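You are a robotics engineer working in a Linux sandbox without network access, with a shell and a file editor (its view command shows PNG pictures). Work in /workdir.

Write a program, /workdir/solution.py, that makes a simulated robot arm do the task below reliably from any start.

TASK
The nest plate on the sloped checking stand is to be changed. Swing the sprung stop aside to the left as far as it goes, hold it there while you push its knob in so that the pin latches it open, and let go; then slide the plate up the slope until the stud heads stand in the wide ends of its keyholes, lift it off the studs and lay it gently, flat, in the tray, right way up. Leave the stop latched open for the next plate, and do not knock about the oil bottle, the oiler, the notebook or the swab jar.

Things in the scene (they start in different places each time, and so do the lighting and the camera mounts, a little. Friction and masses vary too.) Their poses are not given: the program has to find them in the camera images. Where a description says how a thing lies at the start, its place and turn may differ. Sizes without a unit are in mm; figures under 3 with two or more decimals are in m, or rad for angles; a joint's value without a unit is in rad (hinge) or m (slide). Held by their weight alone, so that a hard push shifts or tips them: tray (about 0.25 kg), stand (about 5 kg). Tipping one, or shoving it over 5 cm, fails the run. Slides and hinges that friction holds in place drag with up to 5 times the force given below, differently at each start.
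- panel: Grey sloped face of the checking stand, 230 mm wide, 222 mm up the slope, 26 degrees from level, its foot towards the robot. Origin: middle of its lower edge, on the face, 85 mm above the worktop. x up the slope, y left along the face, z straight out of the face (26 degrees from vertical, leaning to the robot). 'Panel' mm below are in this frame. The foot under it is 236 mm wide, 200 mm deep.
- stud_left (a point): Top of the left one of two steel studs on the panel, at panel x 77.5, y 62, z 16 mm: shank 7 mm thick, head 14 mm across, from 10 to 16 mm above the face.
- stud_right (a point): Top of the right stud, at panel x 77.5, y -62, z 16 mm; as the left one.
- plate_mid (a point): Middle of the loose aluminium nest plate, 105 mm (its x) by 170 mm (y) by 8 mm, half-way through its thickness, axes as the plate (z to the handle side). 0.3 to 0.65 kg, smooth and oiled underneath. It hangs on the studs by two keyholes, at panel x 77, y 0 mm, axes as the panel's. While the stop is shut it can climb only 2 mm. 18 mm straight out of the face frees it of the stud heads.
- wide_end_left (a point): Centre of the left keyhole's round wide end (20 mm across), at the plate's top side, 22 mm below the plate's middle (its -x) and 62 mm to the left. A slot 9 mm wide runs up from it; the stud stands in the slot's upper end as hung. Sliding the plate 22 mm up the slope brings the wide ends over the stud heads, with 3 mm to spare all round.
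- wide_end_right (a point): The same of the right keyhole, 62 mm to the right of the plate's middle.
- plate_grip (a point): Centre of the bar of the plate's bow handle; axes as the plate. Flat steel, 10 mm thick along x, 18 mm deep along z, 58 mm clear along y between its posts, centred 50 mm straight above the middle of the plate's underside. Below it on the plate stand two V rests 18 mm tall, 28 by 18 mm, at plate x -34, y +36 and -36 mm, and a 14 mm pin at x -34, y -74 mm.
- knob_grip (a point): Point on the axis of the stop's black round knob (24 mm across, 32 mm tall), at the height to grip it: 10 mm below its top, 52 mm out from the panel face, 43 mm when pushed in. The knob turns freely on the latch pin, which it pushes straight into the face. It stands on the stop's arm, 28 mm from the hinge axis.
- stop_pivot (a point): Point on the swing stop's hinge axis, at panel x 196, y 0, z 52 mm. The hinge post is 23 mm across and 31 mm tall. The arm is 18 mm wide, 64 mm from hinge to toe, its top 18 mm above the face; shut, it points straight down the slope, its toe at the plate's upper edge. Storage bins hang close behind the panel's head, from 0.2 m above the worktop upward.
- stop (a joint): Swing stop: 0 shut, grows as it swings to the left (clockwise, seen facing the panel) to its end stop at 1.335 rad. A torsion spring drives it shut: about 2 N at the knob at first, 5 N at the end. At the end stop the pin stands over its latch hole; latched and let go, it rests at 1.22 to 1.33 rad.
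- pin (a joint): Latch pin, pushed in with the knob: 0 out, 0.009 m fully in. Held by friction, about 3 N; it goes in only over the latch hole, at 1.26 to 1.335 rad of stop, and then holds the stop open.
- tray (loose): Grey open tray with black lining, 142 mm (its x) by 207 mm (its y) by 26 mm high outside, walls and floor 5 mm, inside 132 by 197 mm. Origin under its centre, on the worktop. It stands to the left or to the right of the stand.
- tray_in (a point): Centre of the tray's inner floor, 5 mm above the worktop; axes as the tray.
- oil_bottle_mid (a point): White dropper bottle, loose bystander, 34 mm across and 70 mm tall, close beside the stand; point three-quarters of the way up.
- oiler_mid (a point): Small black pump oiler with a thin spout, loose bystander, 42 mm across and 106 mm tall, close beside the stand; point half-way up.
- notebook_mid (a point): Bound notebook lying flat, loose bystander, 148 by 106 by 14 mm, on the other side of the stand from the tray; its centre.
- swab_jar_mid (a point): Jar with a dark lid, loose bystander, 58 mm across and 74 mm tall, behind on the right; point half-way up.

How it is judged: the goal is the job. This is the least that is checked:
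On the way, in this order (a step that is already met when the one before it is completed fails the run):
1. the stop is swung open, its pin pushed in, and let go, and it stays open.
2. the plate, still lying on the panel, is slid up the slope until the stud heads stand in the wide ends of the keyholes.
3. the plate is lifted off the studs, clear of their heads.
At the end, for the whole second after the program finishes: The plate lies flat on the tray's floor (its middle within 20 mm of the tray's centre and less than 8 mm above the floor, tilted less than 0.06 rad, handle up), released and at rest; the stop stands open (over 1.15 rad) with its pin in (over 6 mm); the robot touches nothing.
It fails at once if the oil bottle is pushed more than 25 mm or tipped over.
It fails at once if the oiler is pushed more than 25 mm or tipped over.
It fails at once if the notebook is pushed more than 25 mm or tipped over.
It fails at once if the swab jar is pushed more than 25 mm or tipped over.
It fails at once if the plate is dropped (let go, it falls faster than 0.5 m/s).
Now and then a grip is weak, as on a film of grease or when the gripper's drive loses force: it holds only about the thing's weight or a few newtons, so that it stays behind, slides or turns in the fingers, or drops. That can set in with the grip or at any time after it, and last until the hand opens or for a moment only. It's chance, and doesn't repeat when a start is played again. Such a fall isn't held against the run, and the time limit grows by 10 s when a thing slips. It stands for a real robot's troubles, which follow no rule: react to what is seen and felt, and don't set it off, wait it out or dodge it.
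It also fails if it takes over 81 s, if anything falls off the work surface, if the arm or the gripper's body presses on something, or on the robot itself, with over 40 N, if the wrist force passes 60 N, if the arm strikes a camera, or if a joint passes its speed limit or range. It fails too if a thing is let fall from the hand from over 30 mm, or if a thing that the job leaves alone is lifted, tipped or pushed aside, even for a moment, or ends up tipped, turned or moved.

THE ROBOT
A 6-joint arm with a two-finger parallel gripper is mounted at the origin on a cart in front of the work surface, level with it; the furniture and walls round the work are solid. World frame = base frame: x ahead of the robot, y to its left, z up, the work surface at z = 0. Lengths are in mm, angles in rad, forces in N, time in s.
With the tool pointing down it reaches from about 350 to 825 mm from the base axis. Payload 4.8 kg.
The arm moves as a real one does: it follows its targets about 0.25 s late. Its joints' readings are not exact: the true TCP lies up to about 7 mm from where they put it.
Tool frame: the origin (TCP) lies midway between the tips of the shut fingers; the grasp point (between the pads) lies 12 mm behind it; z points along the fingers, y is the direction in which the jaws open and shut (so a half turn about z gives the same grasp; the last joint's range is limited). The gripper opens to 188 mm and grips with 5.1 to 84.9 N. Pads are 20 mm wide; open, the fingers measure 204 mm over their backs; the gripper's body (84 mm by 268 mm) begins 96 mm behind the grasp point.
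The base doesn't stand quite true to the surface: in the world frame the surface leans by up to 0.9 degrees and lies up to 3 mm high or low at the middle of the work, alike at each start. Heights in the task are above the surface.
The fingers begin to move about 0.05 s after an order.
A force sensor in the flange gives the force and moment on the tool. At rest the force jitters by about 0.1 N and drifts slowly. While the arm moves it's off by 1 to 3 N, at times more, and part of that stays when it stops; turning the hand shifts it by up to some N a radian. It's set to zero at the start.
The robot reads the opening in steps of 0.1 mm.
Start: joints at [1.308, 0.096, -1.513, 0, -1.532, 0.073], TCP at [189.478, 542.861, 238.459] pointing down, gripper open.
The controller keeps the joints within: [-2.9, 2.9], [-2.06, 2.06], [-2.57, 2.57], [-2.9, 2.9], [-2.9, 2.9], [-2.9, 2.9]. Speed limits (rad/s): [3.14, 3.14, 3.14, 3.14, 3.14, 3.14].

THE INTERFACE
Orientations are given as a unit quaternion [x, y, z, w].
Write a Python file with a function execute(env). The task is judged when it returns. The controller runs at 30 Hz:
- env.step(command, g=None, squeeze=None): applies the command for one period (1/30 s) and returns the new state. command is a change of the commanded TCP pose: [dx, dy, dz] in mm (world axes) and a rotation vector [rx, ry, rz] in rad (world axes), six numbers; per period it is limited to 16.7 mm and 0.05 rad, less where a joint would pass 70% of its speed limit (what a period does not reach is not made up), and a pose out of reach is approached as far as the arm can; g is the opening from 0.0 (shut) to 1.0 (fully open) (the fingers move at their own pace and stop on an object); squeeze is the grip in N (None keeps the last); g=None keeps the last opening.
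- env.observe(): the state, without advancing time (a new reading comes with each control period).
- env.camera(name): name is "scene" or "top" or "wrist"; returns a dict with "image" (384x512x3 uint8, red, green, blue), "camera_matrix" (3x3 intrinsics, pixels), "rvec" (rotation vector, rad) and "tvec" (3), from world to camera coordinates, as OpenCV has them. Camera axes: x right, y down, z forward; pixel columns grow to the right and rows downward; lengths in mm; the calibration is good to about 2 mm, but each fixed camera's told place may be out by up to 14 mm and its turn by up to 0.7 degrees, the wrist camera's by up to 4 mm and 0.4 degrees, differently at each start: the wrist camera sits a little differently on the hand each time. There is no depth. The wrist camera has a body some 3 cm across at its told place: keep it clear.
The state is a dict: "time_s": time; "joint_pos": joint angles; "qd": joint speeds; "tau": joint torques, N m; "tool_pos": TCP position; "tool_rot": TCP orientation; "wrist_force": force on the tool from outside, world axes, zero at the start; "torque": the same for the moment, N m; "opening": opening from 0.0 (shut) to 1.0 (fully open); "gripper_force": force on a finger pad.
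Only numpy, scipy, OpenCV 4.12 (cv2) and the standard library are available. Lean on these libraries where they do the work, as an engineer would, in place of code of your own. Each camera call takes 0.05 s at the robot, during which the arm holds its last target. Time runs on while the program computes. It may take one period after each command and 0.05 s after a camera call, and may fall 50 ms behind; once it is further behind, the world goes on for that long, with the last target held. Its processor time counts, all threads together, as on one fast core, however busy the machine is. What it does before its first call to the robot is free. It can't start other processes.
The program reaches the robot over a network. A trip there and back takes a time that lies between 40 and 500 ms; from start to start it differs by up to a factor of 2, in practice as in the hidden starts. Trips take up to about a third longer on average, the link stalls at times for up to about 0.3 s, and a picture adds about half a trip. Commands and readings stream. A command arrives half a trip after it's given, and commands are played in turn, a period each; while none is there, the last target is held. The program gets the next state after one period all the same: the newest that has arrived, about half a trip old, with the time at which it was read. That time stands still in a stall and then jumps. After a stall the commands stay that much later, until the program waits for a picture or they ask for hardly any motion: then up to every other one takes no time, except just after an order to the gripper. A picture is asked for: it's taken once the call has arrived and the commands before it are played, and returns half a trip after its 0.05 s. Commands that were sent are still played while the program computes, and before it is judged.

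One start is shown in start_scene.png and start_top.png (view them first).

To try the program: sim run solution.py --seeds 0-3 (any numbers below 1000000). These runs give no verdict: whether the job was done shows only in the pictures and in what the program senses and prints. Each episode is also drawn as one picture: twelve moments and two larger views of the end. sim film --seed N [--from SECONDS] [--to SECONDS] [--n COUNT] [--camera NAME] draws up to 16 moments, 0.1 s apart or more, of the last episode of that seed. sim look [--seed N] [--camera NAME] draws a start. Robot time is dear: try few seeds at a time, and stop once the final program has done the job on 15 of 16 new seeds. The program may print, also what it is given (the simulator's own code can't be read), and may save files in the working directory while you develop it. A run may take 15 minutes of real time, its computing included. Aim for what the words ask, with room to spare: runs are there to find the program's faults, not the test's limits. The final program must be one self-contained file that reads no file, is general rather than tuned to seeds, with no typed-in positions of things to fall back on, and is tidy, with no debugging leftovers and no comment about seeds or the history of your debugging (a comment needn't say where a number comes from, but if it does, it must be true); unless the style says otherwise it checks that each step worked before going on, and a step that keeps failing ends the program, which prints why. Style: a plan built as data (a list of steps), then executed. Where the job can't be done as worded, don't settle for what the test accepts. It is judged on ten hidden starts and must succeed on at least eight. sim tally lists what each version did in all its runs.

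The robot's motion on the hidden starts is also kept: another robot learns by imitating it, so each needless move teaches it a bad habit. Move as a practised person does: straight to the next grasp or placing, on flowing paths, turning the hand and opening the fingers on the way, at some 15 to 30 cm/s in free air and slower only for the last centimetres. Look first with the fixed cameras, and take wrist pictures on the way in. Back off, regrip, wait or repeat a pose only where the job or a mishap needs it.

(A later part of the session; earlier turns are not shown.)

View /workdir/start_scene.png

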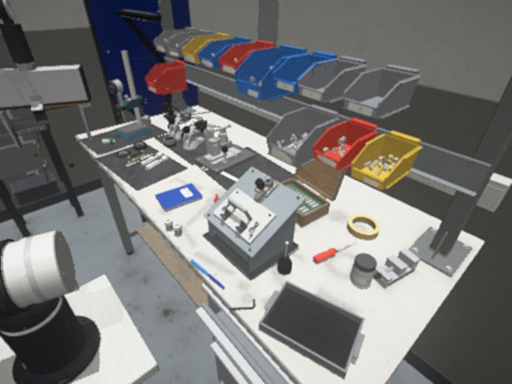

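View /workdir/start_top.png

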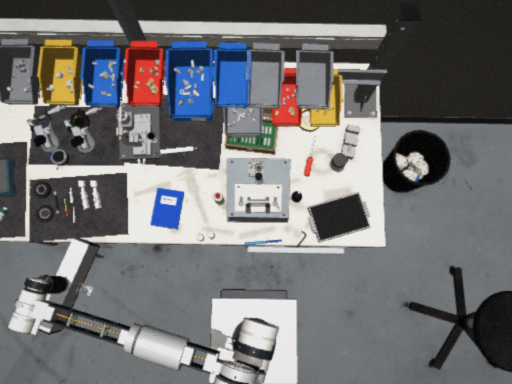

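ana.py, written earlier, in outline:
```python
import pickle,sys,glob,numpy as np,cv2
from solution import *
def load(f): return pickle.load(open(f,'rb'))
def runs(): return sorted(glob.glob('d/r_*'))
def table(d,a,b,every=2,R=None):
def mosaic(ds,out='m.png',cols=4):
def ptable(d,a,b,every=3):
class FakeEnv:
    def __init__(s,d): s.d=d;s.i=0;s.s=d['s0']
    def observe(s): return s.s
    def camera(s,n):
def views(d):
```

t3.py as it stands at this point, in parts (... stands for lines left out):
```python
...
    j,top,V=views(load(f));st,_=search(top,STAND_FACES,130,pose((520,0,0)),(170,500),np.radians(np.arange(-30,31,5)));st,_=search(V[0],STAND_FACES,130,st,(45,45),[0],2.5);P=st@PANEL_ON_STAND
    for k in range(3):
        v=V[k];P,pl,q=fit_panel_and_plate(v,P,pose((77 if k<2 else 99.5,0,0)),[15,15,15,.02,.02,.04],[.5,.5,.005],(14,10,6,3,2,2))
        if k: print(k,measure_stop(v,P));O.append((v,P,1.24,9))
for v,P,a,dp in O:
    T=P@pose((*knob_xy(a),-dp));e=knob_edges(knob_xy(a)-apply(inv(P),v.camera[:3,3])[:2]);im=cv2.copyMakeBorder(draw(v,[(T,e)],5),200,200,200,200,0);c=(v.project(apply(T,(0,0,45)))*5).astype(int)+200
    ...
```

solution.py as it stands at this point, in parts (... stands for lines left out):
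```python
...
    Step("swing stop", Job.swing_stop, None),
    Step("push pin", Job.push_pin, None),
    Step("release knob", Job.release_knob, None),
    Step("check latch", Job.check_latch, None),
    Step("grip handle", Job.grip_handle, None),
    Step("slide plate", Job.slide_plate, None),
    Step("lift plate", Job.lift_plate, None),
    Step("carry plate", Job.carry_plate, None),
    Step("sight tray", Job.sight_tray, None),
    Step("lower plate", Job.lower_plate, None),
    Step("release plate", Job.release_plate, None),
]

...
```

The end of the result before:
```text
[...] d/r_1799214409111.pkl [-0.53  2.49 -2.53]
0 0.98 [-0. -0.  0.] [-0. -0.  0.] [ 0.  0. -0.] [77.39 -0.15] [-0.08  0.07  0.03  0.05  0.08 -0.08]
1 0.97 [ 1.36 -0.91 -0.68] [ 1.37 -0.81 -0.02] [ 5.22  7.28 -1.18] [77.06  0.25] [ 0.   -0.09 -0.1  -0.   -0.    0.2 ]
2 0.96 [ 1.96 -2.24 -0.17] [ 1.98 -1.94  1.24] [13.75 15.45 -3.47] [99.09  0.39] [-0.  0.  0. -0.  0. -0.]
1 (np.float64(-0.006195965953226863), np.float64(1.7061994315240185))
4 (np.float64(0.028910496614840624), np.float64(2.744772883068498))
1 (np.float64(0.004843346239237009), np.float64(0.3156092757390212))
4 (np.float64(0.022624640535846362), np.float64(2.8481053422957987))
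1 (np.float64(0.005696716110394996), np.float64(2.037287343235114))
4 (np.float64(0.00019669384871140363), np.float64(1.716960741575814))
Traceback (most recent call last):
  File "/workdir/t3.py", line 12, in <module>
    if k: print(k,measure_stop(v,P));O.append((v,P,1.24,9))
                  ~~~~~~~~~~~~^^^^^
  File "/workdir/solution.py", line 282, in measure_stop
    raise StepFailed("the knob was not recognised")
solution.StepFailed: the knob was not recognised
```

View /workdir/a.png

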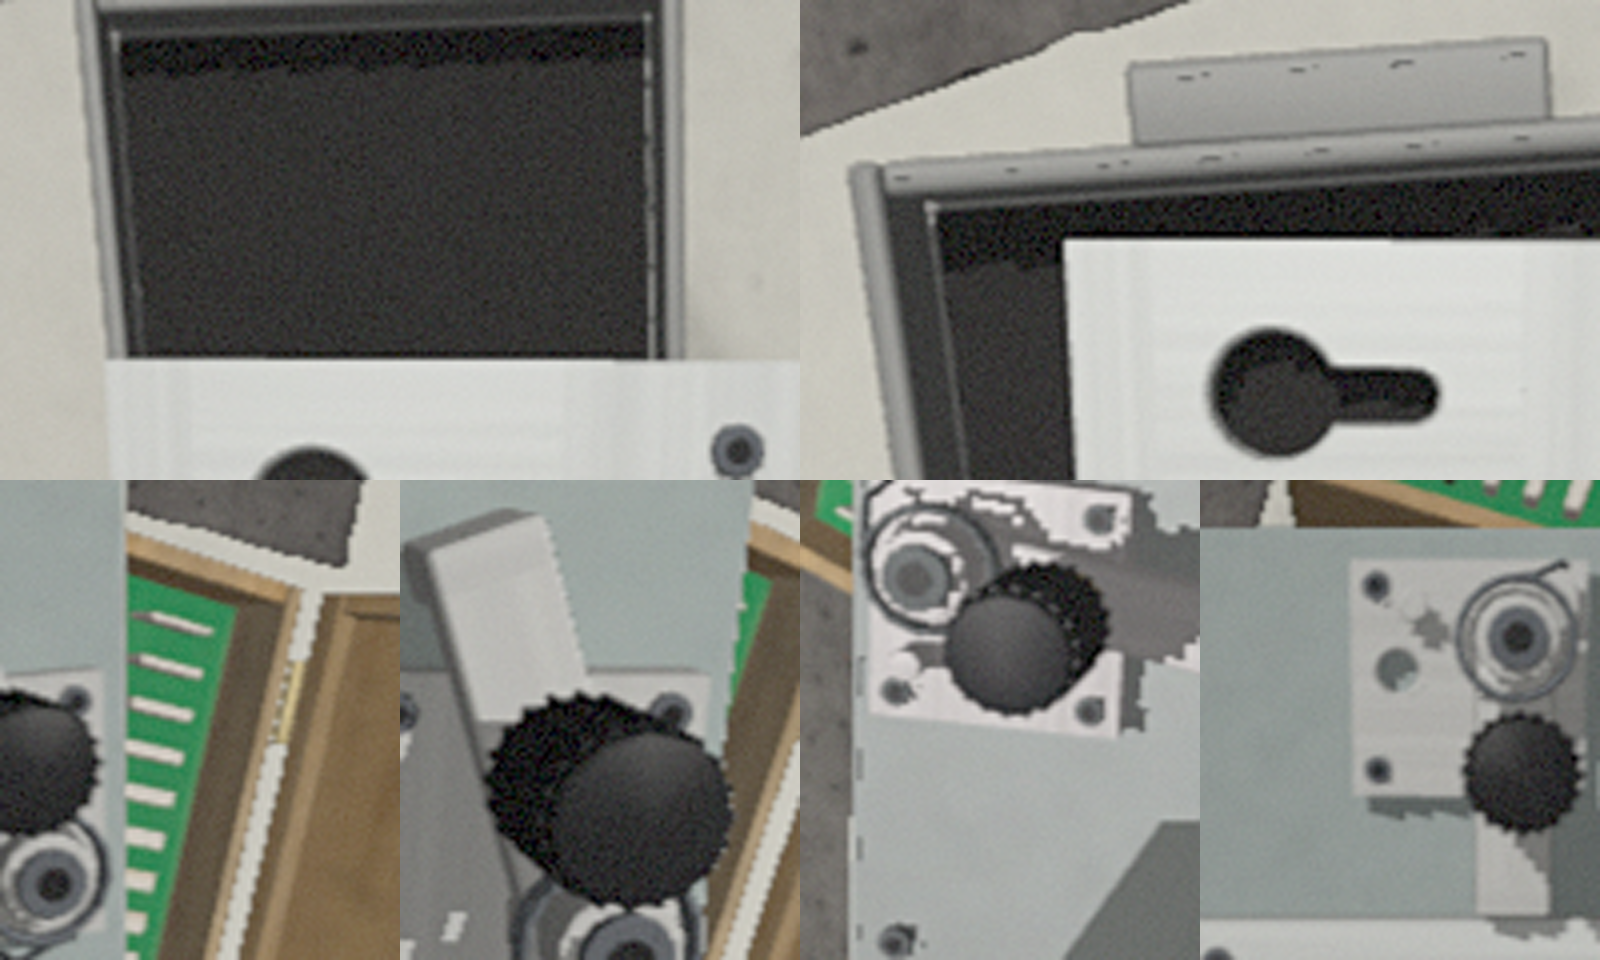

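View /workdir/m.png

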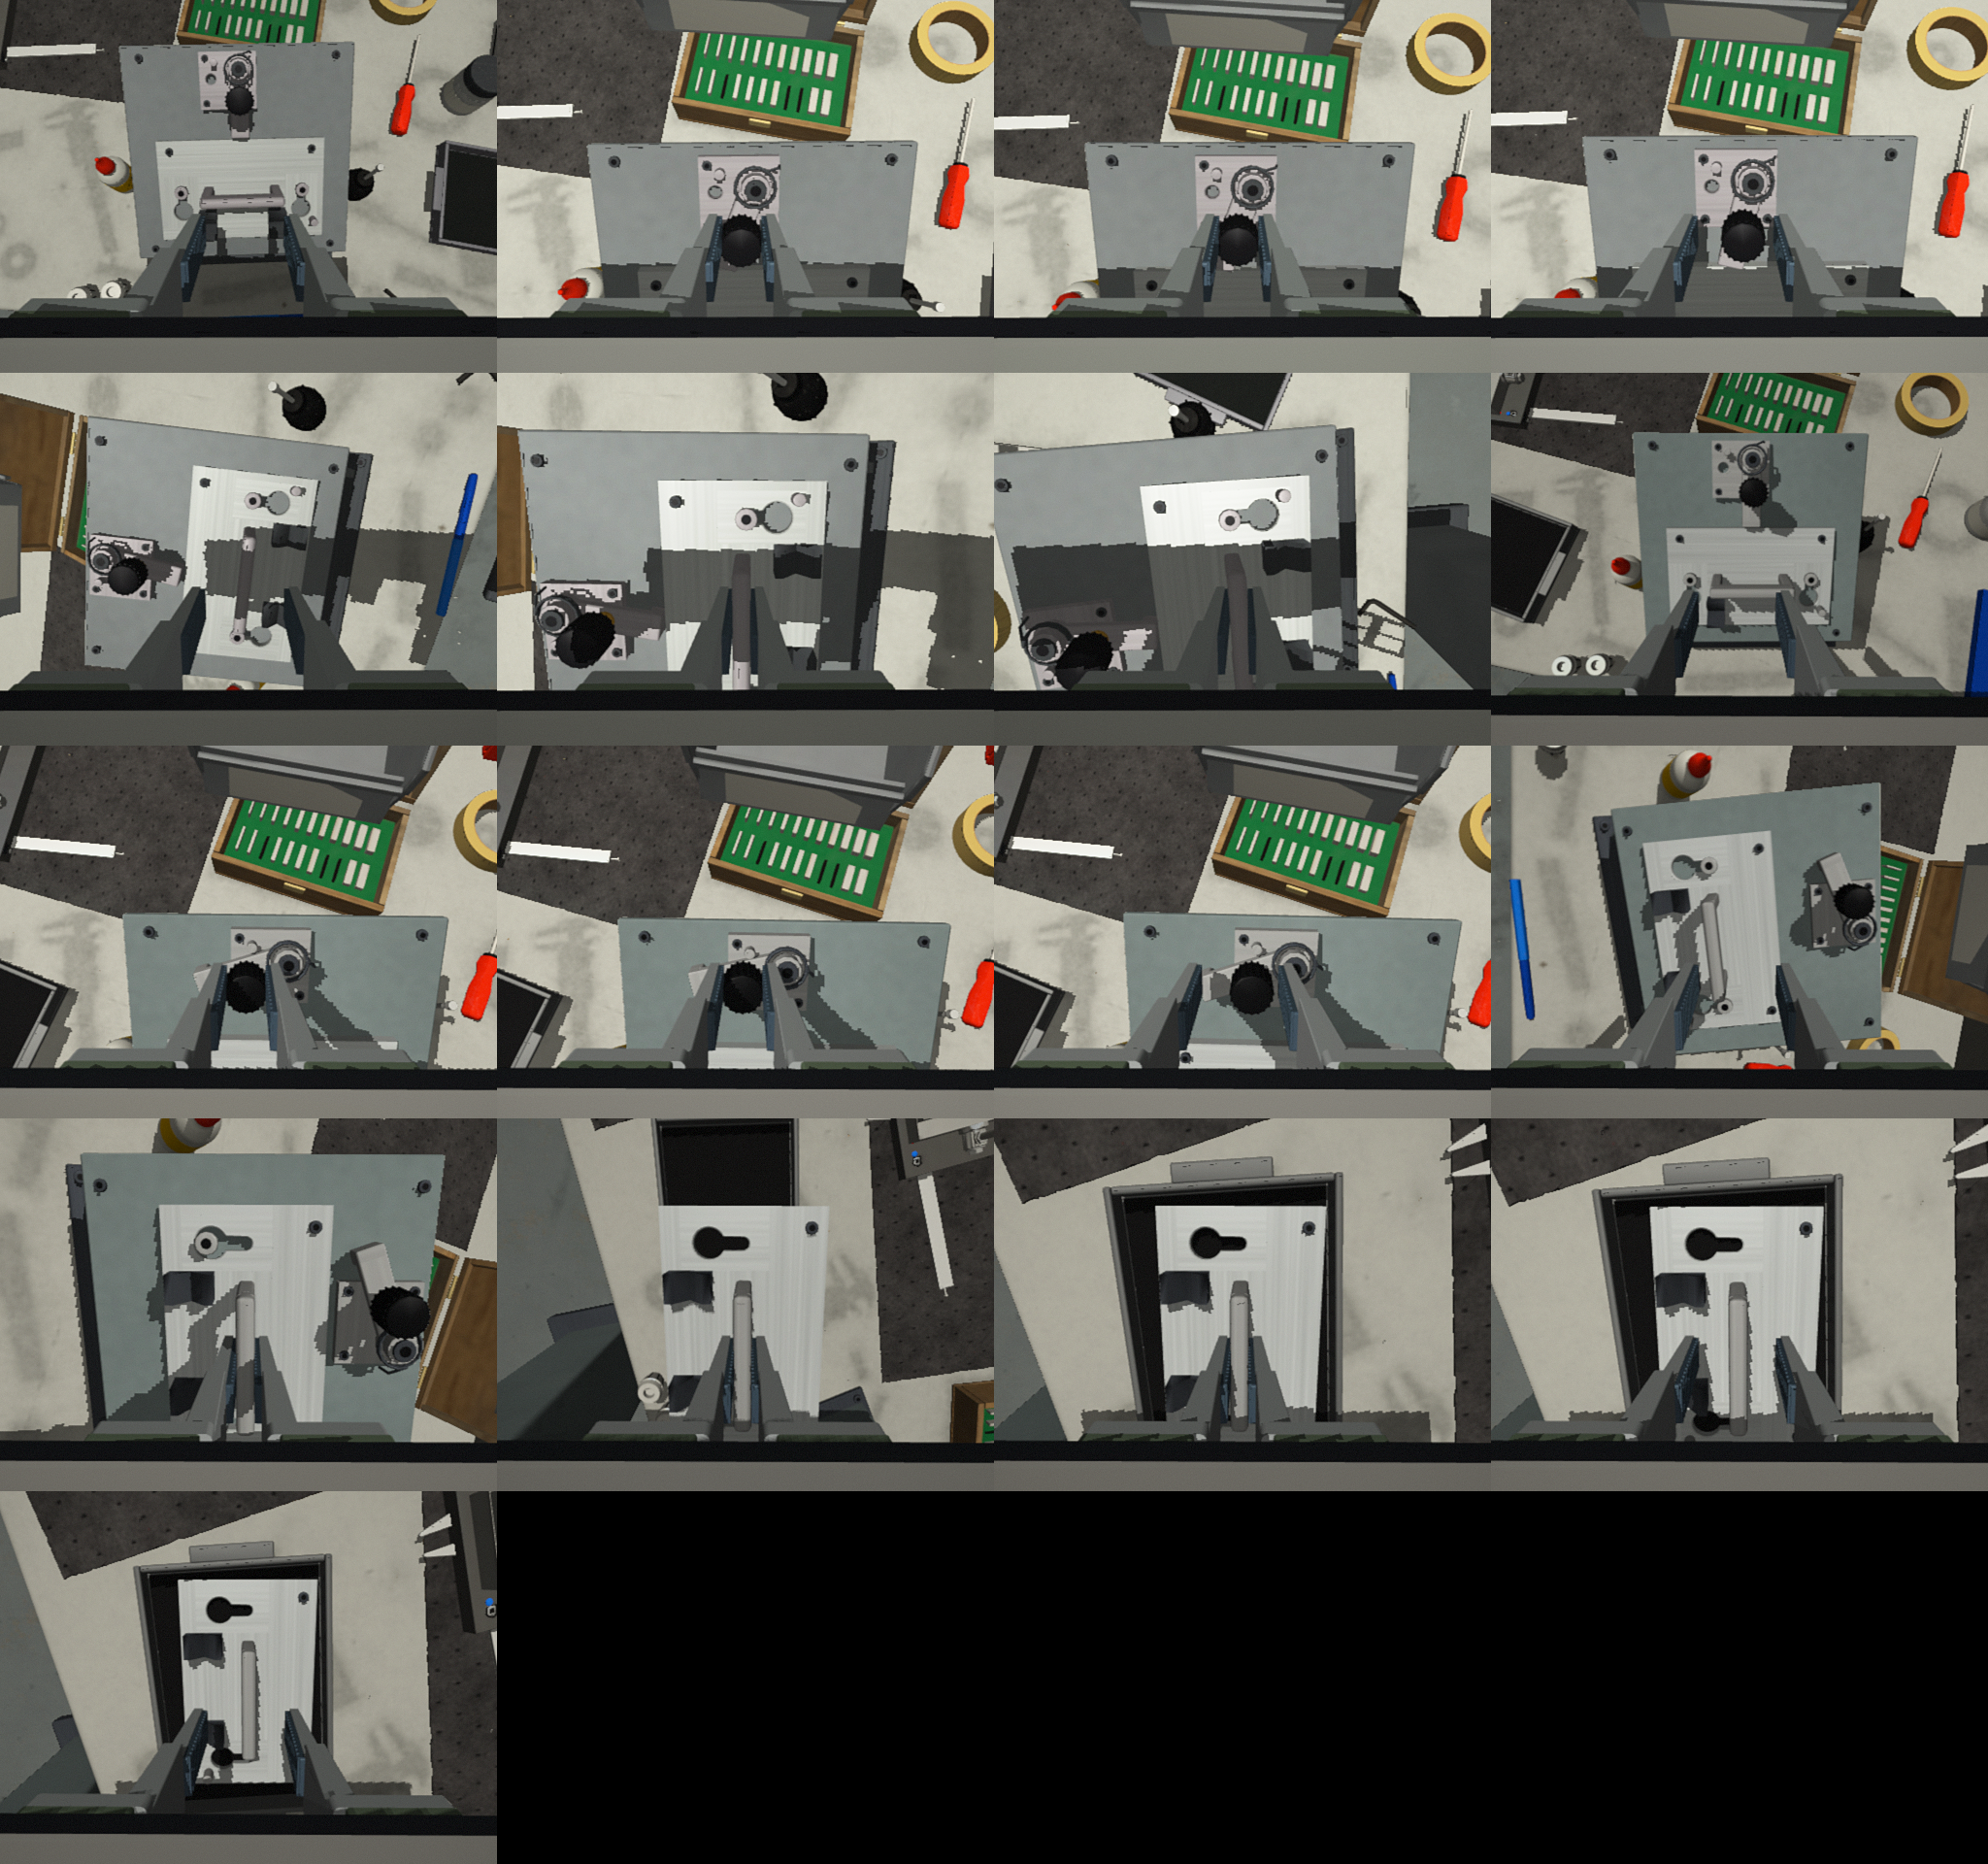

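```bash
cd /workdir; sed -i 's/if k: print(k,measure_stop(v,P));O.append/if k: O.append/' t3.py; python3 t3.py >/dev/null; python3 -c "
from ana import *
for f in runs():
  d=load(f);m=dict(d['marks']);print(m);ptable(d,m['swing stop']-10,m['check latch']+15,3);ptable(d,m['slide plate']-10,m['carry plate']+3,4);ptable(d,m['release plate']-60,m['release plate']+25,4)
"
```

View /workdir/a.png

View /workdir/m.png

```text
{'survey': 0, 'sight stand': 13, 'grip knob': 100, 'swing stop': 153, 'push pin': 194, 'release knob': 242, 'check latch': 262, 'grip handle': 316, 'slide plate': 364, 'lift plate': 415, 'carry plate': 443, 'sight tray': 493, 'lower plate': 493, 'release plate': 583}
143 5.65 [0. 0. 0.] [-0.87  0.05 -1.86] [0. 0. 0.] 46.0 0.0
146 5.76 [0. 0. 0.] [-0.31 -0.03 -0.9 ] [ 0.4  0.  -0.8] 42.1 0.0
149 5.87 [0. 0. 0.] [-0.05  0.63 -0.62] [-0.2  1.6 -0.3] 23.1 45.1
152 5.96 [0. 0. 0.] [-0.01  0.77 -0.58] [-1.9  2.4 -2.5] 23.0 45.0
-- swing stop
155 6.06 [ 0.43 -2.87 -0.15] [ 0.01  0.76 -0.57] [-2.2  1.9 -3.8] 23.0 45.0
158 6.17 [ 1.46 -6.72 -0.36] [ 0.05  0.76 -0.55] [-2.1  1.4 -4.4] 23.0 45.0
161 6.26 [  2.98 -10.41  -0.56] [ 0.06  0.14 -0.53] [-2.1  2.7 -5.7] 23.0 45.0
164 6.36 [  4.94 -13.87  -0.76] [ 0.33 -1.99 -0.51] [-3.6  3.1 -6.2] 23.0 45.0
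167 6.45 [  7.31 -17.08  -0.96] [ 0.88 -4.54 -0.5 ] [-5.   3.6 -8.3] 23.0 45.0
170 6.56 [ 10.05 -19.97  -1.15] [ 2.01 -8.15 -0.47] [-6.5  3.  -9.4] 23.0 45.0
173 6.66 [ 13.12 -22.51  -1.35] [  3.67 -11.78  -0.46] [-7.4  1.9 -9.5] 23.0 45.0
176 6.76 [ 16.46 -24.68  -1.54] [  5.67 -15.19  -0.45] [-6.5  2.1 -7.8] 23.0 45.0
179 6.87 [ 20.04 -26.44  -1.73] [  8.32 -18.44  -0.47] [-7.3  2.5 -6.6] 23.0 45.0
182 6.97 [ 23.8  -27.77  -1.92] [ 10.98 -20.97  -0.45] [-6.9  2.4 -5.9] 23.0 45.0
185 7.06 [ 25.49 -28.22  -2.  ] [ 13.63 -22.88  -0.46] [-6.1  3.7 -5.4] 23.0 45.0
188 7.17 [ 25.98 -28.33  -2.  ] [ 16.98 -24.72  -0.46] [-6.8  3.9 -4.4] 23.0 45.0
191 7.26 [ 26.46 -28.45  -2.  ] [ 19.68 -25.82  -0.46] [-6.5  4.4 -3.6] 23.0 45.0
-- push pin
194 7.32 [ 26.79 -28.53  -1.63] [ 21.   -26.25  -0.46] [-7.4  3.9 -3.5] 23.0 45.0
197 7.45 [ 26.79 -28.53   0.73] [ 22.31 -26.62  -0.4 ] [-9.   4.5 -5.5] 23.0 45.0
200 7.57 [ 26.79 -28.53   3.1 ] [ 22.53 -26.66  -0.37] [-10.3   5.2  -6.2] 23.0 45.0
203 7.66 [ 26.79 -28.53   5.48] [ 22.72 -26.67  -0.3 ] [-11.3   5.   -9.6] 23.0 45.0
206 7.76 [ 26.78 -28.53   7.85] [ 22.61 -26.66   0.53] [-10.6   4.6  -9.8] 23.0 45.0
209 7.87 [ 26.78 -28.53   9.13] [ 22.38 -26.65   1.89] [-8.5  4.6 -9.9] 23.0 45.0
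212 7.96 [ 26.78 -28.53   9.53] [ 22.46 -26.66   3.53] [ -9.3   4.6 -10. ] 23.0 45.0
215 8.07 [ 26.78 -28.53   9.93] [ 22.57 -26.68   5.58] [-10.1   4.8 -10.1] 23.0 45.0
218 8.15 [ 26.78 -28.53  10.33] [ 22.62 -26.66   6.89] [-11.    5.   -9.5] 23.0 45.0
221 8.26 [ 26.78 -28.53  10.73] [ 22.69 -26.68   8.  ] [-11.8   4.7 -10.1] 23.0 45.0
224 8.36 [ 26.78 -28.53  11.13] [ 22.71 -26.68   8.71] [-11.5   5.2 -10. ] 23.0 45.0
227 8.47 [ 26.78 -28.53  11.53] [ 22.84 -26.66   8.82] [-12.6   4.9 -14.5] 23.0 45.0
230 8.56 [ 26.78 -28.53  11.93] [ 22.93 -26.66   8.9 ] [-13.1   4.3 -15.6] 23.0 45.0
233 8.66 [ 26.78 -28.53  12.33] [ 23.87 -26.86   9.41] [-10.5   3.5 -12.1] 23.0 45.0
236 8.77 [ 26.78 -28.53  12.73] [ 24.23 -26.92   9.63] [-11.1   3.4 -15.1] 23.0 45.0
239 8.86 [ 26.78 -28.53  13.13] [ 24.31 -26.93   9.67] [-11.4   3.5 -17.1] 23.0 45.0
-- release knob
242 8.96 [ 26.68 -28.42  13.07] [ 24.38 -26.93   9.75] [-12.    2.9 -19.6] 23.0 45.0
245 9.06 [ 25.71 -27.36   9.82] [ 24.51 -26.93   9.83] [-12.3   2.5 -20.6] 23.0 45.0
248 9.16 [ 25.   -26.58   7.42] [ 25.49 -27.11  10.4 ] [ -9.8   3.2 -16.6] 23.0 45.0
251 9.26 [ 25.   -26.58   7.42] [ 25.68 -27.14  10.48] [-10.2   2.9 -17.4] 23.0 45.0
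254 9.37 [ 25.   -26.58   7.42] [ 25.68 -27.13  10.49] [-10.5   2.9 -17.1] 23.0 45.0
257 9.46 [ 25.   -26.58   7.42] [ 25.58 -27.17  10.28] [-9.5  4.2 -8.3] 23.0 45.0
260 9.55 [ 25.   -26.58   7.42] [ 26.91 -27.9   10.02] [-0.9  3.9  1.1] 27.0 1.3
-- check latch
263 9.67 [ 25.06 -26.62   5.58] [ 27.86 -30.13   8.65] [-0.3  0.1 -0.5] 43.5 0.0
266 9.76 [ 24.9 -26.7  -2. ] [ 27.69 -30.85   7.95] [-0.3  0.3 -0.9] 45.6 0.0
269 9.86 [ 22.85 -26.38 -14.71] [ 27.12 -30.79   7.41] [-1.2  0.  -0.2] 46.0 0.0
272 9.96 [ 18.33 -25.43 -26.  ] [ 26.07 -29.57   4.99] [-0.6  0.2 -0.2] 46.0 0.0
275 10.07 [ 12.01 -23.99 -34.77] [ 24.29 -28.06  -1.37] [-0.8 -0.8  1.3] 46.0 0.0
354 12.99 [0. 0. 0.] [-0.   -0.06 -1.34] [0. 0. 0.] 46.0 0.0
358 13.14 [0. 0. 0.] [-0.02 -0.06 -0.47] [-0.1  0.2 -0.5] 23.6 0.0
362 13.28 [0. 0. 0.] [ 0.01  0.25 -0.29] [ 1.   2.3 -4.1] 9.5 55.0
-- slide plate
366 13.41 [ 0.03 -2.69 -0.  ] [ 0.01  0.25 -0.3 ] [ 0.4  2.3 -4.3] 9.5 55.0
370 13.54 [ 0.09 -7.81 -0.  ] [ 0.01  0.26 -0.27] [-0.4  3.3 -8.8] 9.5 55.0
374 13.68 [  0.15 -12.93  -0.01] [ 0.02  0.13 -0.19] [ -0.5   7.4 -20.4] 9.5 55.0
378 13.81 [  0.21 -18.05  -0.01] [ 0.12 -3.02 -0.17] [  0.2   7.3 -22.3] 9.5 55.0
382 13.94 [  0.26 -22.02  -0.01] [ 0.27 -7.34 -0.16] [ -0.6   7.3 -21.3] 9.5 55.0
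386 14.07 [  0.26 -22.02  -0.01] [  0.41 -12.1   -0.14] [ -1.1   7.9 -21.6] 9.5 55.0
390 14.2 [  0.26 -22.02  -0.01] [  0.62 -16.06  -0.13] [ -0.6   6.9 -21.9] 9.5 55.0
394 14.35 [  0.26 -22.02  -0.01] [  0.73 -18.32  -0.1 ] [  0.3   7.  -21.9] 9.5 55.0
398 14.48 [  0.26 -22.02  -0.01] [  0.77 -19.06  -0.1 ] [  0.1   7.5 -22.2] 9.5 55.0
402 14.82 [ -0.54 -23.63  -0.01] [  0.77 -19.46  -0.1 ] [ -0.6   8.  -22.7] 9.5 55.0
406 14.95 [ -0.54 -23.63  -0.01] [  0.78 -19.61  -0.1 ] [ -0.5   8.3 -22.7] 9.5 55.0
410 15.09 [ -0.54 -23.63  -0.01] [  0.81 -20.34  -0.1 ] [  0.2   8.3 -22.4] 9.5 55.0
414 15.23 [ -0.54 -23.63  -0.01] [  0.84 -20.75  -0.09] [  0.5   8.1 -22.8] 9.5 55.0
-- lift plate
418 15.55 [ -0.53 -23.63  -4.74] [  0.84 -21.01  -0.1 ] [  0.2   7.7 -22.8] 9.5 55.0
422 15.7 [ -0.52 -23.64 -10.01] [  0.84 -21.08  -0.1 ] [  0.3   7.2 -22.3] 9.5 55.0
426 15.83 [ -0.51 -23.64 -15.28] [  0.84 -21.16  -0.19] [ 1.5  0.7 -6.4] 9.5 55.0
430 15.97 [ -0.5  -23.65 -20.55] [  0.87 -18.3   -2.03] [1.2 1.  2.7] 9.5 55.0
434 16.09 [ -0.49 -23.65 -25.82] [  0.83 -19.8   -8.19] [0.2 2.5 3.3] 9.5 55.0
438 16.23 [ -0.48 -23.66 -32.88] [  0.73 -22.02 -15.38] [0.6 1.  2. ] 9.5 55.0
442 16.35 [ -0.44 -23.67 -49.44] [  0.18 -22.9  -21.2 ] [0.6 1.3 2.9] 9.5 55.0
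-- carry plate
523 19.26 [0. 0. 0.] [  4.15  -0.6  -38.9 ] [0. 0. 0.] 9.5 55.0
527 19.4 [ 0.04 -0.01  6.61] [  3.42  -0.07 -19.24] [ 0.3 -0.4  1.4] 9.5 55.0
531 19.53 [ 0.09 -0.02 12.79] [ 3.02  0.3  -7.82] [ 0.  -0.1  0. ] 9.5 55.0
535 19.67 [ 0.09 -0.02 14.03] [2.74 0.57 0.7 ] [-1.  -0.1 -0. ] 9.5 55.0
539 19.8 [ 0.1  -0.02 14.83] [1.75 0.47 7.6 ] [-0.6  0.1  0.9] 9.5 55.0
543 19.93 [ 0.1  -0.02 15.63] [ 0.7   0.1  11.48] [-1.4  0.7 -0.2] 9.5 55.0
547 20.07 [ 0.11 -0.03 16.43] [ 0.29 -0.1  13.54] [-1.3  0.8  0.5] 9.5 55.0
551 20.21 [ 0.12 -0.03 17.23] [ 0.12 -0.15 14.78] [-0.   0.9 -0.2] 9.5 55.0
555 20.33 [ 0.12 -0.03 18.03] [ 0.08 -0.13 15.71] [-0.4  1.6  0.1] 9.5 55.0
559 20.47 [ 0.13 -0.03 18.83] [ 0.07 -0.09 16.63] [-0.6  0.8  1. ] 9.5 55.0
563 20.6 [ 0.13 -0.03 19.63] [ 0.07 -0.08 17.46] [-0.3  0.3  0.5] 9.5 55.0
567 20.73 [ 0.14 -0.03 20.43] [ 0.07 -0.06 18.28] [-0.3  1.  -0.1] 9.5 55.0
571 20.86 [ 0.14 -0.03 21.23] [ 0.07 -0.07 19.02] [0.  0.4 0.4] 9.5 55.0
575 21.0 [ 0.15 -0.03 22.03] [ 0.15 -0.22 19.6 ] [-1.4  0.3 -3.7] 9.5 55.0
579 21.13 [ 0.14 -0.03 21.22] [ 0.17 -0.23 19.62] [-1.3  0.3 -4.9] 9.5 55.0
-- release plate
583 21.27 [ 0.13 -0.03 19.05] [ 0.17 -0.23 19.64] [-1.5  0.6 -8.4] 9.5 55.0
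587 21.41 [ 0.13 -0.03 19.05] [ 0.16 -0.27 19.65] [-1.  -0.2 -8.8] 9.9 17.2
591 21.54 [ 0.11 -0.01 17.4 ] [ 0.31 -0.57 20.35] [-0.5  0.6 -3.9] 33.8 0.0
595 21.68 [0.03 0.13 7.98] [ 0.39 -0.74 20.45] [-0.4  0.4 -3.9] 45.2 0.0
599 21.81 [-0.13  0.37 -8.52] [-0.34  0.97 20.48] [-0.6 -0.9 -4.4] 46.0 0.0
603 21.93 [ -0.36   0.73 -33.56] [-1.64  3.84 17.63] [-0.4  1.  -2.2] 46.0 0.0
607 22.07 [ -0.53   0.99 -52.08] [-0.7   1.55  2.61] [-0.7 -0.6 -0.5] 46.0 0.0
{'survey': 0, 'sight stand': 13, 'grip knob': 92, 'swing stop': 148, 'push pin': 202, 'release knob': 234, 'check latch': 258, 'grip handle': 312, 'slide plate': 363, 'lift plate': 400, 'carry plate': 429, 'sight tray': 491, 'lower plate': 491, 'release plate': 598}
138 5.82 [0. 0. 0.] [-0.98 -0.47 -2.08] [0. 0. 0.] 46.0 0.0
141 5.93 [0. 0. 0.] [-0.32 -0.11 -0.95] [-0.2 -0.5 -0.1] 42.1 0.0
144 6.04 [0. 0. 0.] [-0.04  0.66 -0.64] [-0.4 -2.4 -0.4] 23.1 45.1
147 6.13 [0. 0. 0.] [ 0.03  1.35 -0.6 ] [-1.7  0.2 -3.1] 23.0 45.0
-- swing stop
150 6.23 [ 0.43 -2.87 -0.15] [ 0.05  1.4  -0.56] [-1.8  0.8 -4.5] 23.0 45.0
153 6.33 [ 1.47 -6.72 -0.36] [ 0.07  1.39 -0.54] [-2.1  0.6 -6.1] 23.0 45.0
156 6.43 [  2.99 -10.4   -0.56] [ 0.07  1.39 -0.51] [-2.1  1.2 -6.6] 23.0 45.0
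159 6.54 [  4.95 -13.87  -0.76] [ 0.17  1.33 -0.48] [-2.6  1.5 -6.8] 23.0 45.0
162 6.64 [  7.33 -17.07  -0.96] [ 0.34  1.35 -0.16] [-3.9  1.3 -6.9] 23.0 45.0
165 6.73 [ 10.07 -19.96  -1.15] [ 0.61 -0.02  0.24] [-5.2  2.8 -6.6] 23.0 45.0
168 6.83 [ 13.14 -22.5   -1.35] [ 1.01 -2.84  0.59] [-6.3  2.4 -6.9] 23.0 45.0
171 6.92 [ 16.49 -24.66  -1.54] [ 1.89 -6.34  0.79] [-7.5  2.5 -6.7] 23.0 45.0
174 7.04 [ 20.07 -26.42  -1.73] [  3.65 -10.57   0.89] [-9.1  1.2 -7.4] 23.0 45.0
177 7.13 [ 23.82 -27.75  -1.92] [  5.6  -13.91   0.87] [-8.9  1.2 -6.1] 23.0 45.0
180 7.23 [ 25.52 -28.19  -2.  ] [  8.52 -17.82   0.85] [-7.8  0.6 -4.3] 23.0 45.0
183 7.34 [ 26.   -28.31  -2.  ] [ 12.1  -21.04   0.84] [-6.9 -0.2 -2.8] 23.0 45.0
186 7.44 [ 26.49 -28.42  -2.  ] [ 15.4  -23.14   0.83] [-7.9  0.8 -1.8] 23.0 45.0
189 7.53 [ 26.98 -28.54  -2.  ] [ 18.22 -24.49   0.83] [-7.   0.4 -0.9] 23.0 45.0
192 7.63 [ 27.46 -28.66  -2.  ] [ 20.4  -25.28   0.81] [-7.   0.8  0.1] 23.0 45.0
195 7.72 [ 27.95 -28.77  -2.  ] [ 21.67 -25.67   0.82] [-6.3  0.6  0.4] 23.0 45.0
198 7.83 [ 28.44 -28.89  -2.  ] [ 22.32 -25.83   0.86] [-6.7  1.1 -0. ] 23.0 45.0
201 7.94 [ 28.92 -29.01  -2.  ] [ 22.48 -25.86   0.88] [-7.9  0.8 -1.6] 23.0 45.0
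-- push pin
204 8.04 [ 28.92 -29.01  -0.06] [ 22.62 -25.9    0.92] [-8.9  0.7 -2.1] 23.0 45.0
207 8.14 [ 28.92 -29.01   2.31] [ 22.74 -25.91   0.93] [-9.3  1.1 -3.3] 23.0 45.0
210 8.23 [ 28.92 -29.01   4.69] [ 22.88 -25.93   0.94] [-10.2   0.9  -4. ] 23.0 45.0
213 8.32 [ 28.92 -29.01   7.06] [ 23.02 -25.95   1.13] [-11.3   0.7  -6.4] 23.0 45.0
216 8.44 [ 28.92 -29.01   9.  ] [ 22.76 -25.98   2.34] [-9.9  0.5 -6.4] 23.0 45.0
219 8.53 [ 28.92 -29.01   9.4 ] [ 22.64 -25.95   3.58] [-9.2  1.3 -6.5] 23.0 45.0
222 8.64 [ 28.92 -29.01   9.8 ] [ 22.69 -25.97   5.66] [-9.3  2.9 -6.7] 23.0 45.0
225 8.73 [ 28.92 -29.01  10.2 ] [ 22.75 -25.98   7.47] [-10.4   2.1  -6.5] 23.0 45.0
228 8.84 [ 28.92 -29.01  10.6 ] [ 22.97 -25.99   8.61] [-11.5   2.8 -10.6] 23.0 45.0
231 8.94 [ 28.92 -29.01  11.  ] [ 23.2  -26.02   8.82] [-12.7   2.1 -16.1] 23.0 45.0
-- release knob
234 9.02 [ 28.69 -28.85  11.05] [ 23.35 -26.02   8.94] [-12.9   2.3 -19. ] 23.0 45.0
237 9.11 [ 26.45 -27.31   8.94] [ 23.49 -26.06   9.04] [-12.9   2.3 -21.2] 23.0 45.0
240 9.21 [ 24.2  -25.77   6.82] [ 23.65 -26.08   9.15] [-13.2   1.9 -23.9] 23.0 45.0
243 9.34 [ 23.98 -25.61   6.61] [ 23.85 -26.11   9.26] [-13.7   2.7 -24.7] 23.0 45.0
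246 9.43 [ 23.98 -25.61   6.61] [ 23.86 -26.11   9.23] [-13.6   2.2 -24.8] 23.0 45.0
249 9.52 [ 23.98 -25.61   6.61] [ 23.6  -26.1    9.01] [-13.4   2.4 -17.4] 23.0 45.0
252 9.63 [ 23.98 -25.61   6.61] [ 22.94 -25.98   8.82] [-8.8  1.4 -9.1] 23.0 45.0
255 9.73 [ 23.98 -25.61   6.61] [ 22.7  -25.94   8.73] [-7.4  1.1 -5.6] 23.3 10.6
-- check latch
258 9.82 [ 24.   -25.61   5.99] [ 26.81 -26.04   8.07] [1.4 1.1 0.5] 37.8 0.0
261 9.93 [ 24.03 -25.57   0.39] [ 26.01 -25.99   7.64] [ 0.5 -0.1  0.2] 45.1 0.0
264 10.02 [ 22.84 -25.19 -10.95] [ 25.55 -25.87   7.29] [0.2 0.  1. ] 45.8 0.0
267 10.14 [ 19.04 -24.2  -23.11] [ 25.14 -25.72   6.81] [ 0.5 -0.5  0.9] 46.0 0.0
270 10.23 [ 13.36 -22.82 -32.46] [ 25.04 -25.5    5.16] [ 0.4 -1.2  1.3] 46.0 0.0
353 13.37 [0. 0. 0.] [-0.19 -0.08 -1.11] [0. 0. 0.] 45.6 0.0
357 13.48 [0. 0. 0.] [-0.21 -0.06 -0.49] [0.2 0.3 0.3] 25.5 0.0
361 13.63 [0. 0. 0.] [-0.22  0.22 -0.28] [ 0.7  1.3 -2.6] 9.4 55.0
-- slide plate
365 13.78 [ 0.02 -2.72 -0.  ] [-0.22  0.2  -0.28] [ 0.2  1.5 -2.1] 9.7 39.5
369 13.91 [ 0.07 -7.88 -0.  ] [-0.25  0.22 -0.06] [ 0.5  1.1 -1.8] 9.8 28.8
373 14.03 [  0.11 -13.03  -0.01] [-0.29  0.21  0.34] [ 0.6  0.5 -3. ] 9.8 28.8
377 14.16 [  0.16 -18.19  -0.01] [0.   1.05 2.31] [ 0.5  1.9 -1.4] 9.7 28.8
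381 14.31 [  0.19 -22.2   -0.01] [ 0.34 -3.63  2.45] [-0.3  2.9  3. ] 9.7 28.8
385 14.44 [  0.19 -22.2   -0.01] [  0.6  -10.42   1.34] [1.5 1.3 3.6] 9.7 28.8
389 14.56 [  0.19 -22.2   -0.01] [  0.32 -15.8    0.78] [1.2 1.3 3.2] 9.7 28.8
393 14.69 [  0.19 -22.2   -0.01] [  0.29 -19.71   0.33] [0.5 2.1 3.8] 9.7 28.8
397 14.83 [  0.19 -22.2   -0.01] [  0.27 -21.27   0.18] [1.  2.  3.1] 9.7 28.8
-- lift plate
401 15.3 [  0.2  -22.2   -2.27] [  0.19 -22.17  -0.  ] [1.1 2.  4.4] 9.7 28.8
405 15.43 [  0.22 -22.21  -7.57] [  0.19 -22.19  -0.01] [1.3 2.  3.8] 9.7 28.8
409 15.57 [  0.23 -22.21 -12.86] [  0.24 -21.99  -0.08] [1.3 1.8 3.8] 9.7 28.8
413 15.72 [  0.25 -22.22 -18.16] [  0.64 -20.53  -0.92] [1.2 2.4 3.6] 9.7 28.8
417 15.86 [  0.27 -22.23 -23.45] [  1.02 -21.46  -5.74] [0.  1.7 0.4] 9.7 55.2
421 15.98 [  0.29 -22.23 -28.75] [  1.61 -21.88 -10.68] [0.8 2.9 4.6] 9.7 55.0
425 16.12 [  0.33 -22.25 -40.64] [  1.65 -22.19 -16.46] [0.3 2.4 4.6] 9.7 55.0
-- carry plate
429 16.26 [  6.57 -21.9  -60.9 ] [  1.11 -22.39 -21.64] [1.5 2.5 4.4] 9.7 55.0
538 20.27 [0. 0. 0.] [ 0.45 -0.25 -9.72] [0. 0. 0.] 9.7 55.0
542 20.42 [-0.01  0.    0.8 ] [ 0.14 -0.09 -4.49] [-0.2 -0.2  0.8] 9.7 55.0
546 20.55 [-0.03  0.    1.6 ] [ 0.13 -0.11 -2.14] [ 0.8  0.3 -0.1] 9.7 55.0
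550 20.68 [-0.04  0.    2.4 ] [ 0.08 -0.1  -0.79] [-0.1  0.6  0.1] 9.7 55.0
554 20.82 [-0.05  0.    3.2 ] [ 0.03 -0.06  0.33] [0.2 0.8 0.2] 9.7 55.0
558 20.94 [-0.07  0.    4.  ] [-0.   -0.06  1.21] [0.1 1.  0.3] 9.7 55.0
562 21.08 [-0.08  0.    4.8 ] [-0.04 -0.05  2.13] [-0.7  1.5  0.1] 9.7 55.0
566 21.22 [-0.09  0.01  5.6 ] [-0.05 -0.03  2.93] [ 0.   1.  -0.3] 9.7 55.0
570 21.32 [-0.11  0.01  6.4 ] [-0.09 -0.03  3.61] [ 0.4  0.9 -0.1] 9.7 55.0
574 21.48 [-0.12  0.01  7.2 ] [-0.1  -0.02  4.57] [-0.8  0.4 -0.1] 9.7 55.0
578 21.61 [-0.13  0.01  8.  ] [-0.03  0.06  5.3 ] [-0.6  0.8 -0.1] 9.7 55.0
582 21.74 [-0.15  0.01  8.8 ] [0.01 0.1  6.08] [-0.9  0.2 -0.5] 9.7 55.0
586 21.88 [-0.16  0.01  9.6 ] [0.14 0.02 6.59] [-0.1  1.1 -2.2] 9.7 55.0
590 22.01 [-0.17  0.01 10.4 ] [ 0.31 -0.05  7.02] [-0.4  0.3 -3.2] 9.7 55.0
594 22.13 [-0.14  0.01  8.47] [ 0.4  -0.08  7.22] [-0.7  1.3 -7.2] 9.7 55.0
-- release plate
598 22.26 [-0.11  0.01  6.55] [ 0.4  -0.07  7.25] [ -2.    1.2 -11.6] 9.7 55.0
602 22.4 [-0.11  0.01  6.55] [ 0.62 -0.27  7.26] [ -2.3   1.6 -12.6] 9.7 55.0
606 22.55 [-0.11  0.01  6.55] [ 0.93 -0.75  8.33] [-0.  -0.4 -2.1] 14.9 0.0
610 22.67 [-0.04  0.06  0.74] [ 0.38 -0.2   8.18] [ 0.1 -0.3 -2.8] 38.8 0.0
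614 22.82 [  0.12   0.18 -11.5 ] [0.06 0.06 8.41] [-0.  -0.3 -2.1] 45.7 0.0
618 22.93 [  0.39   0.4  -33.09] [-0.52  0.58  8.23] [ 0.8 -0.2 -2. ] 46.0 0.0
622 23.08 [  0.69   0.63 -56.6 ] [-2.74  2.62  5.94] [-0.1  1.2 -1.8] 46.0 0.0
```

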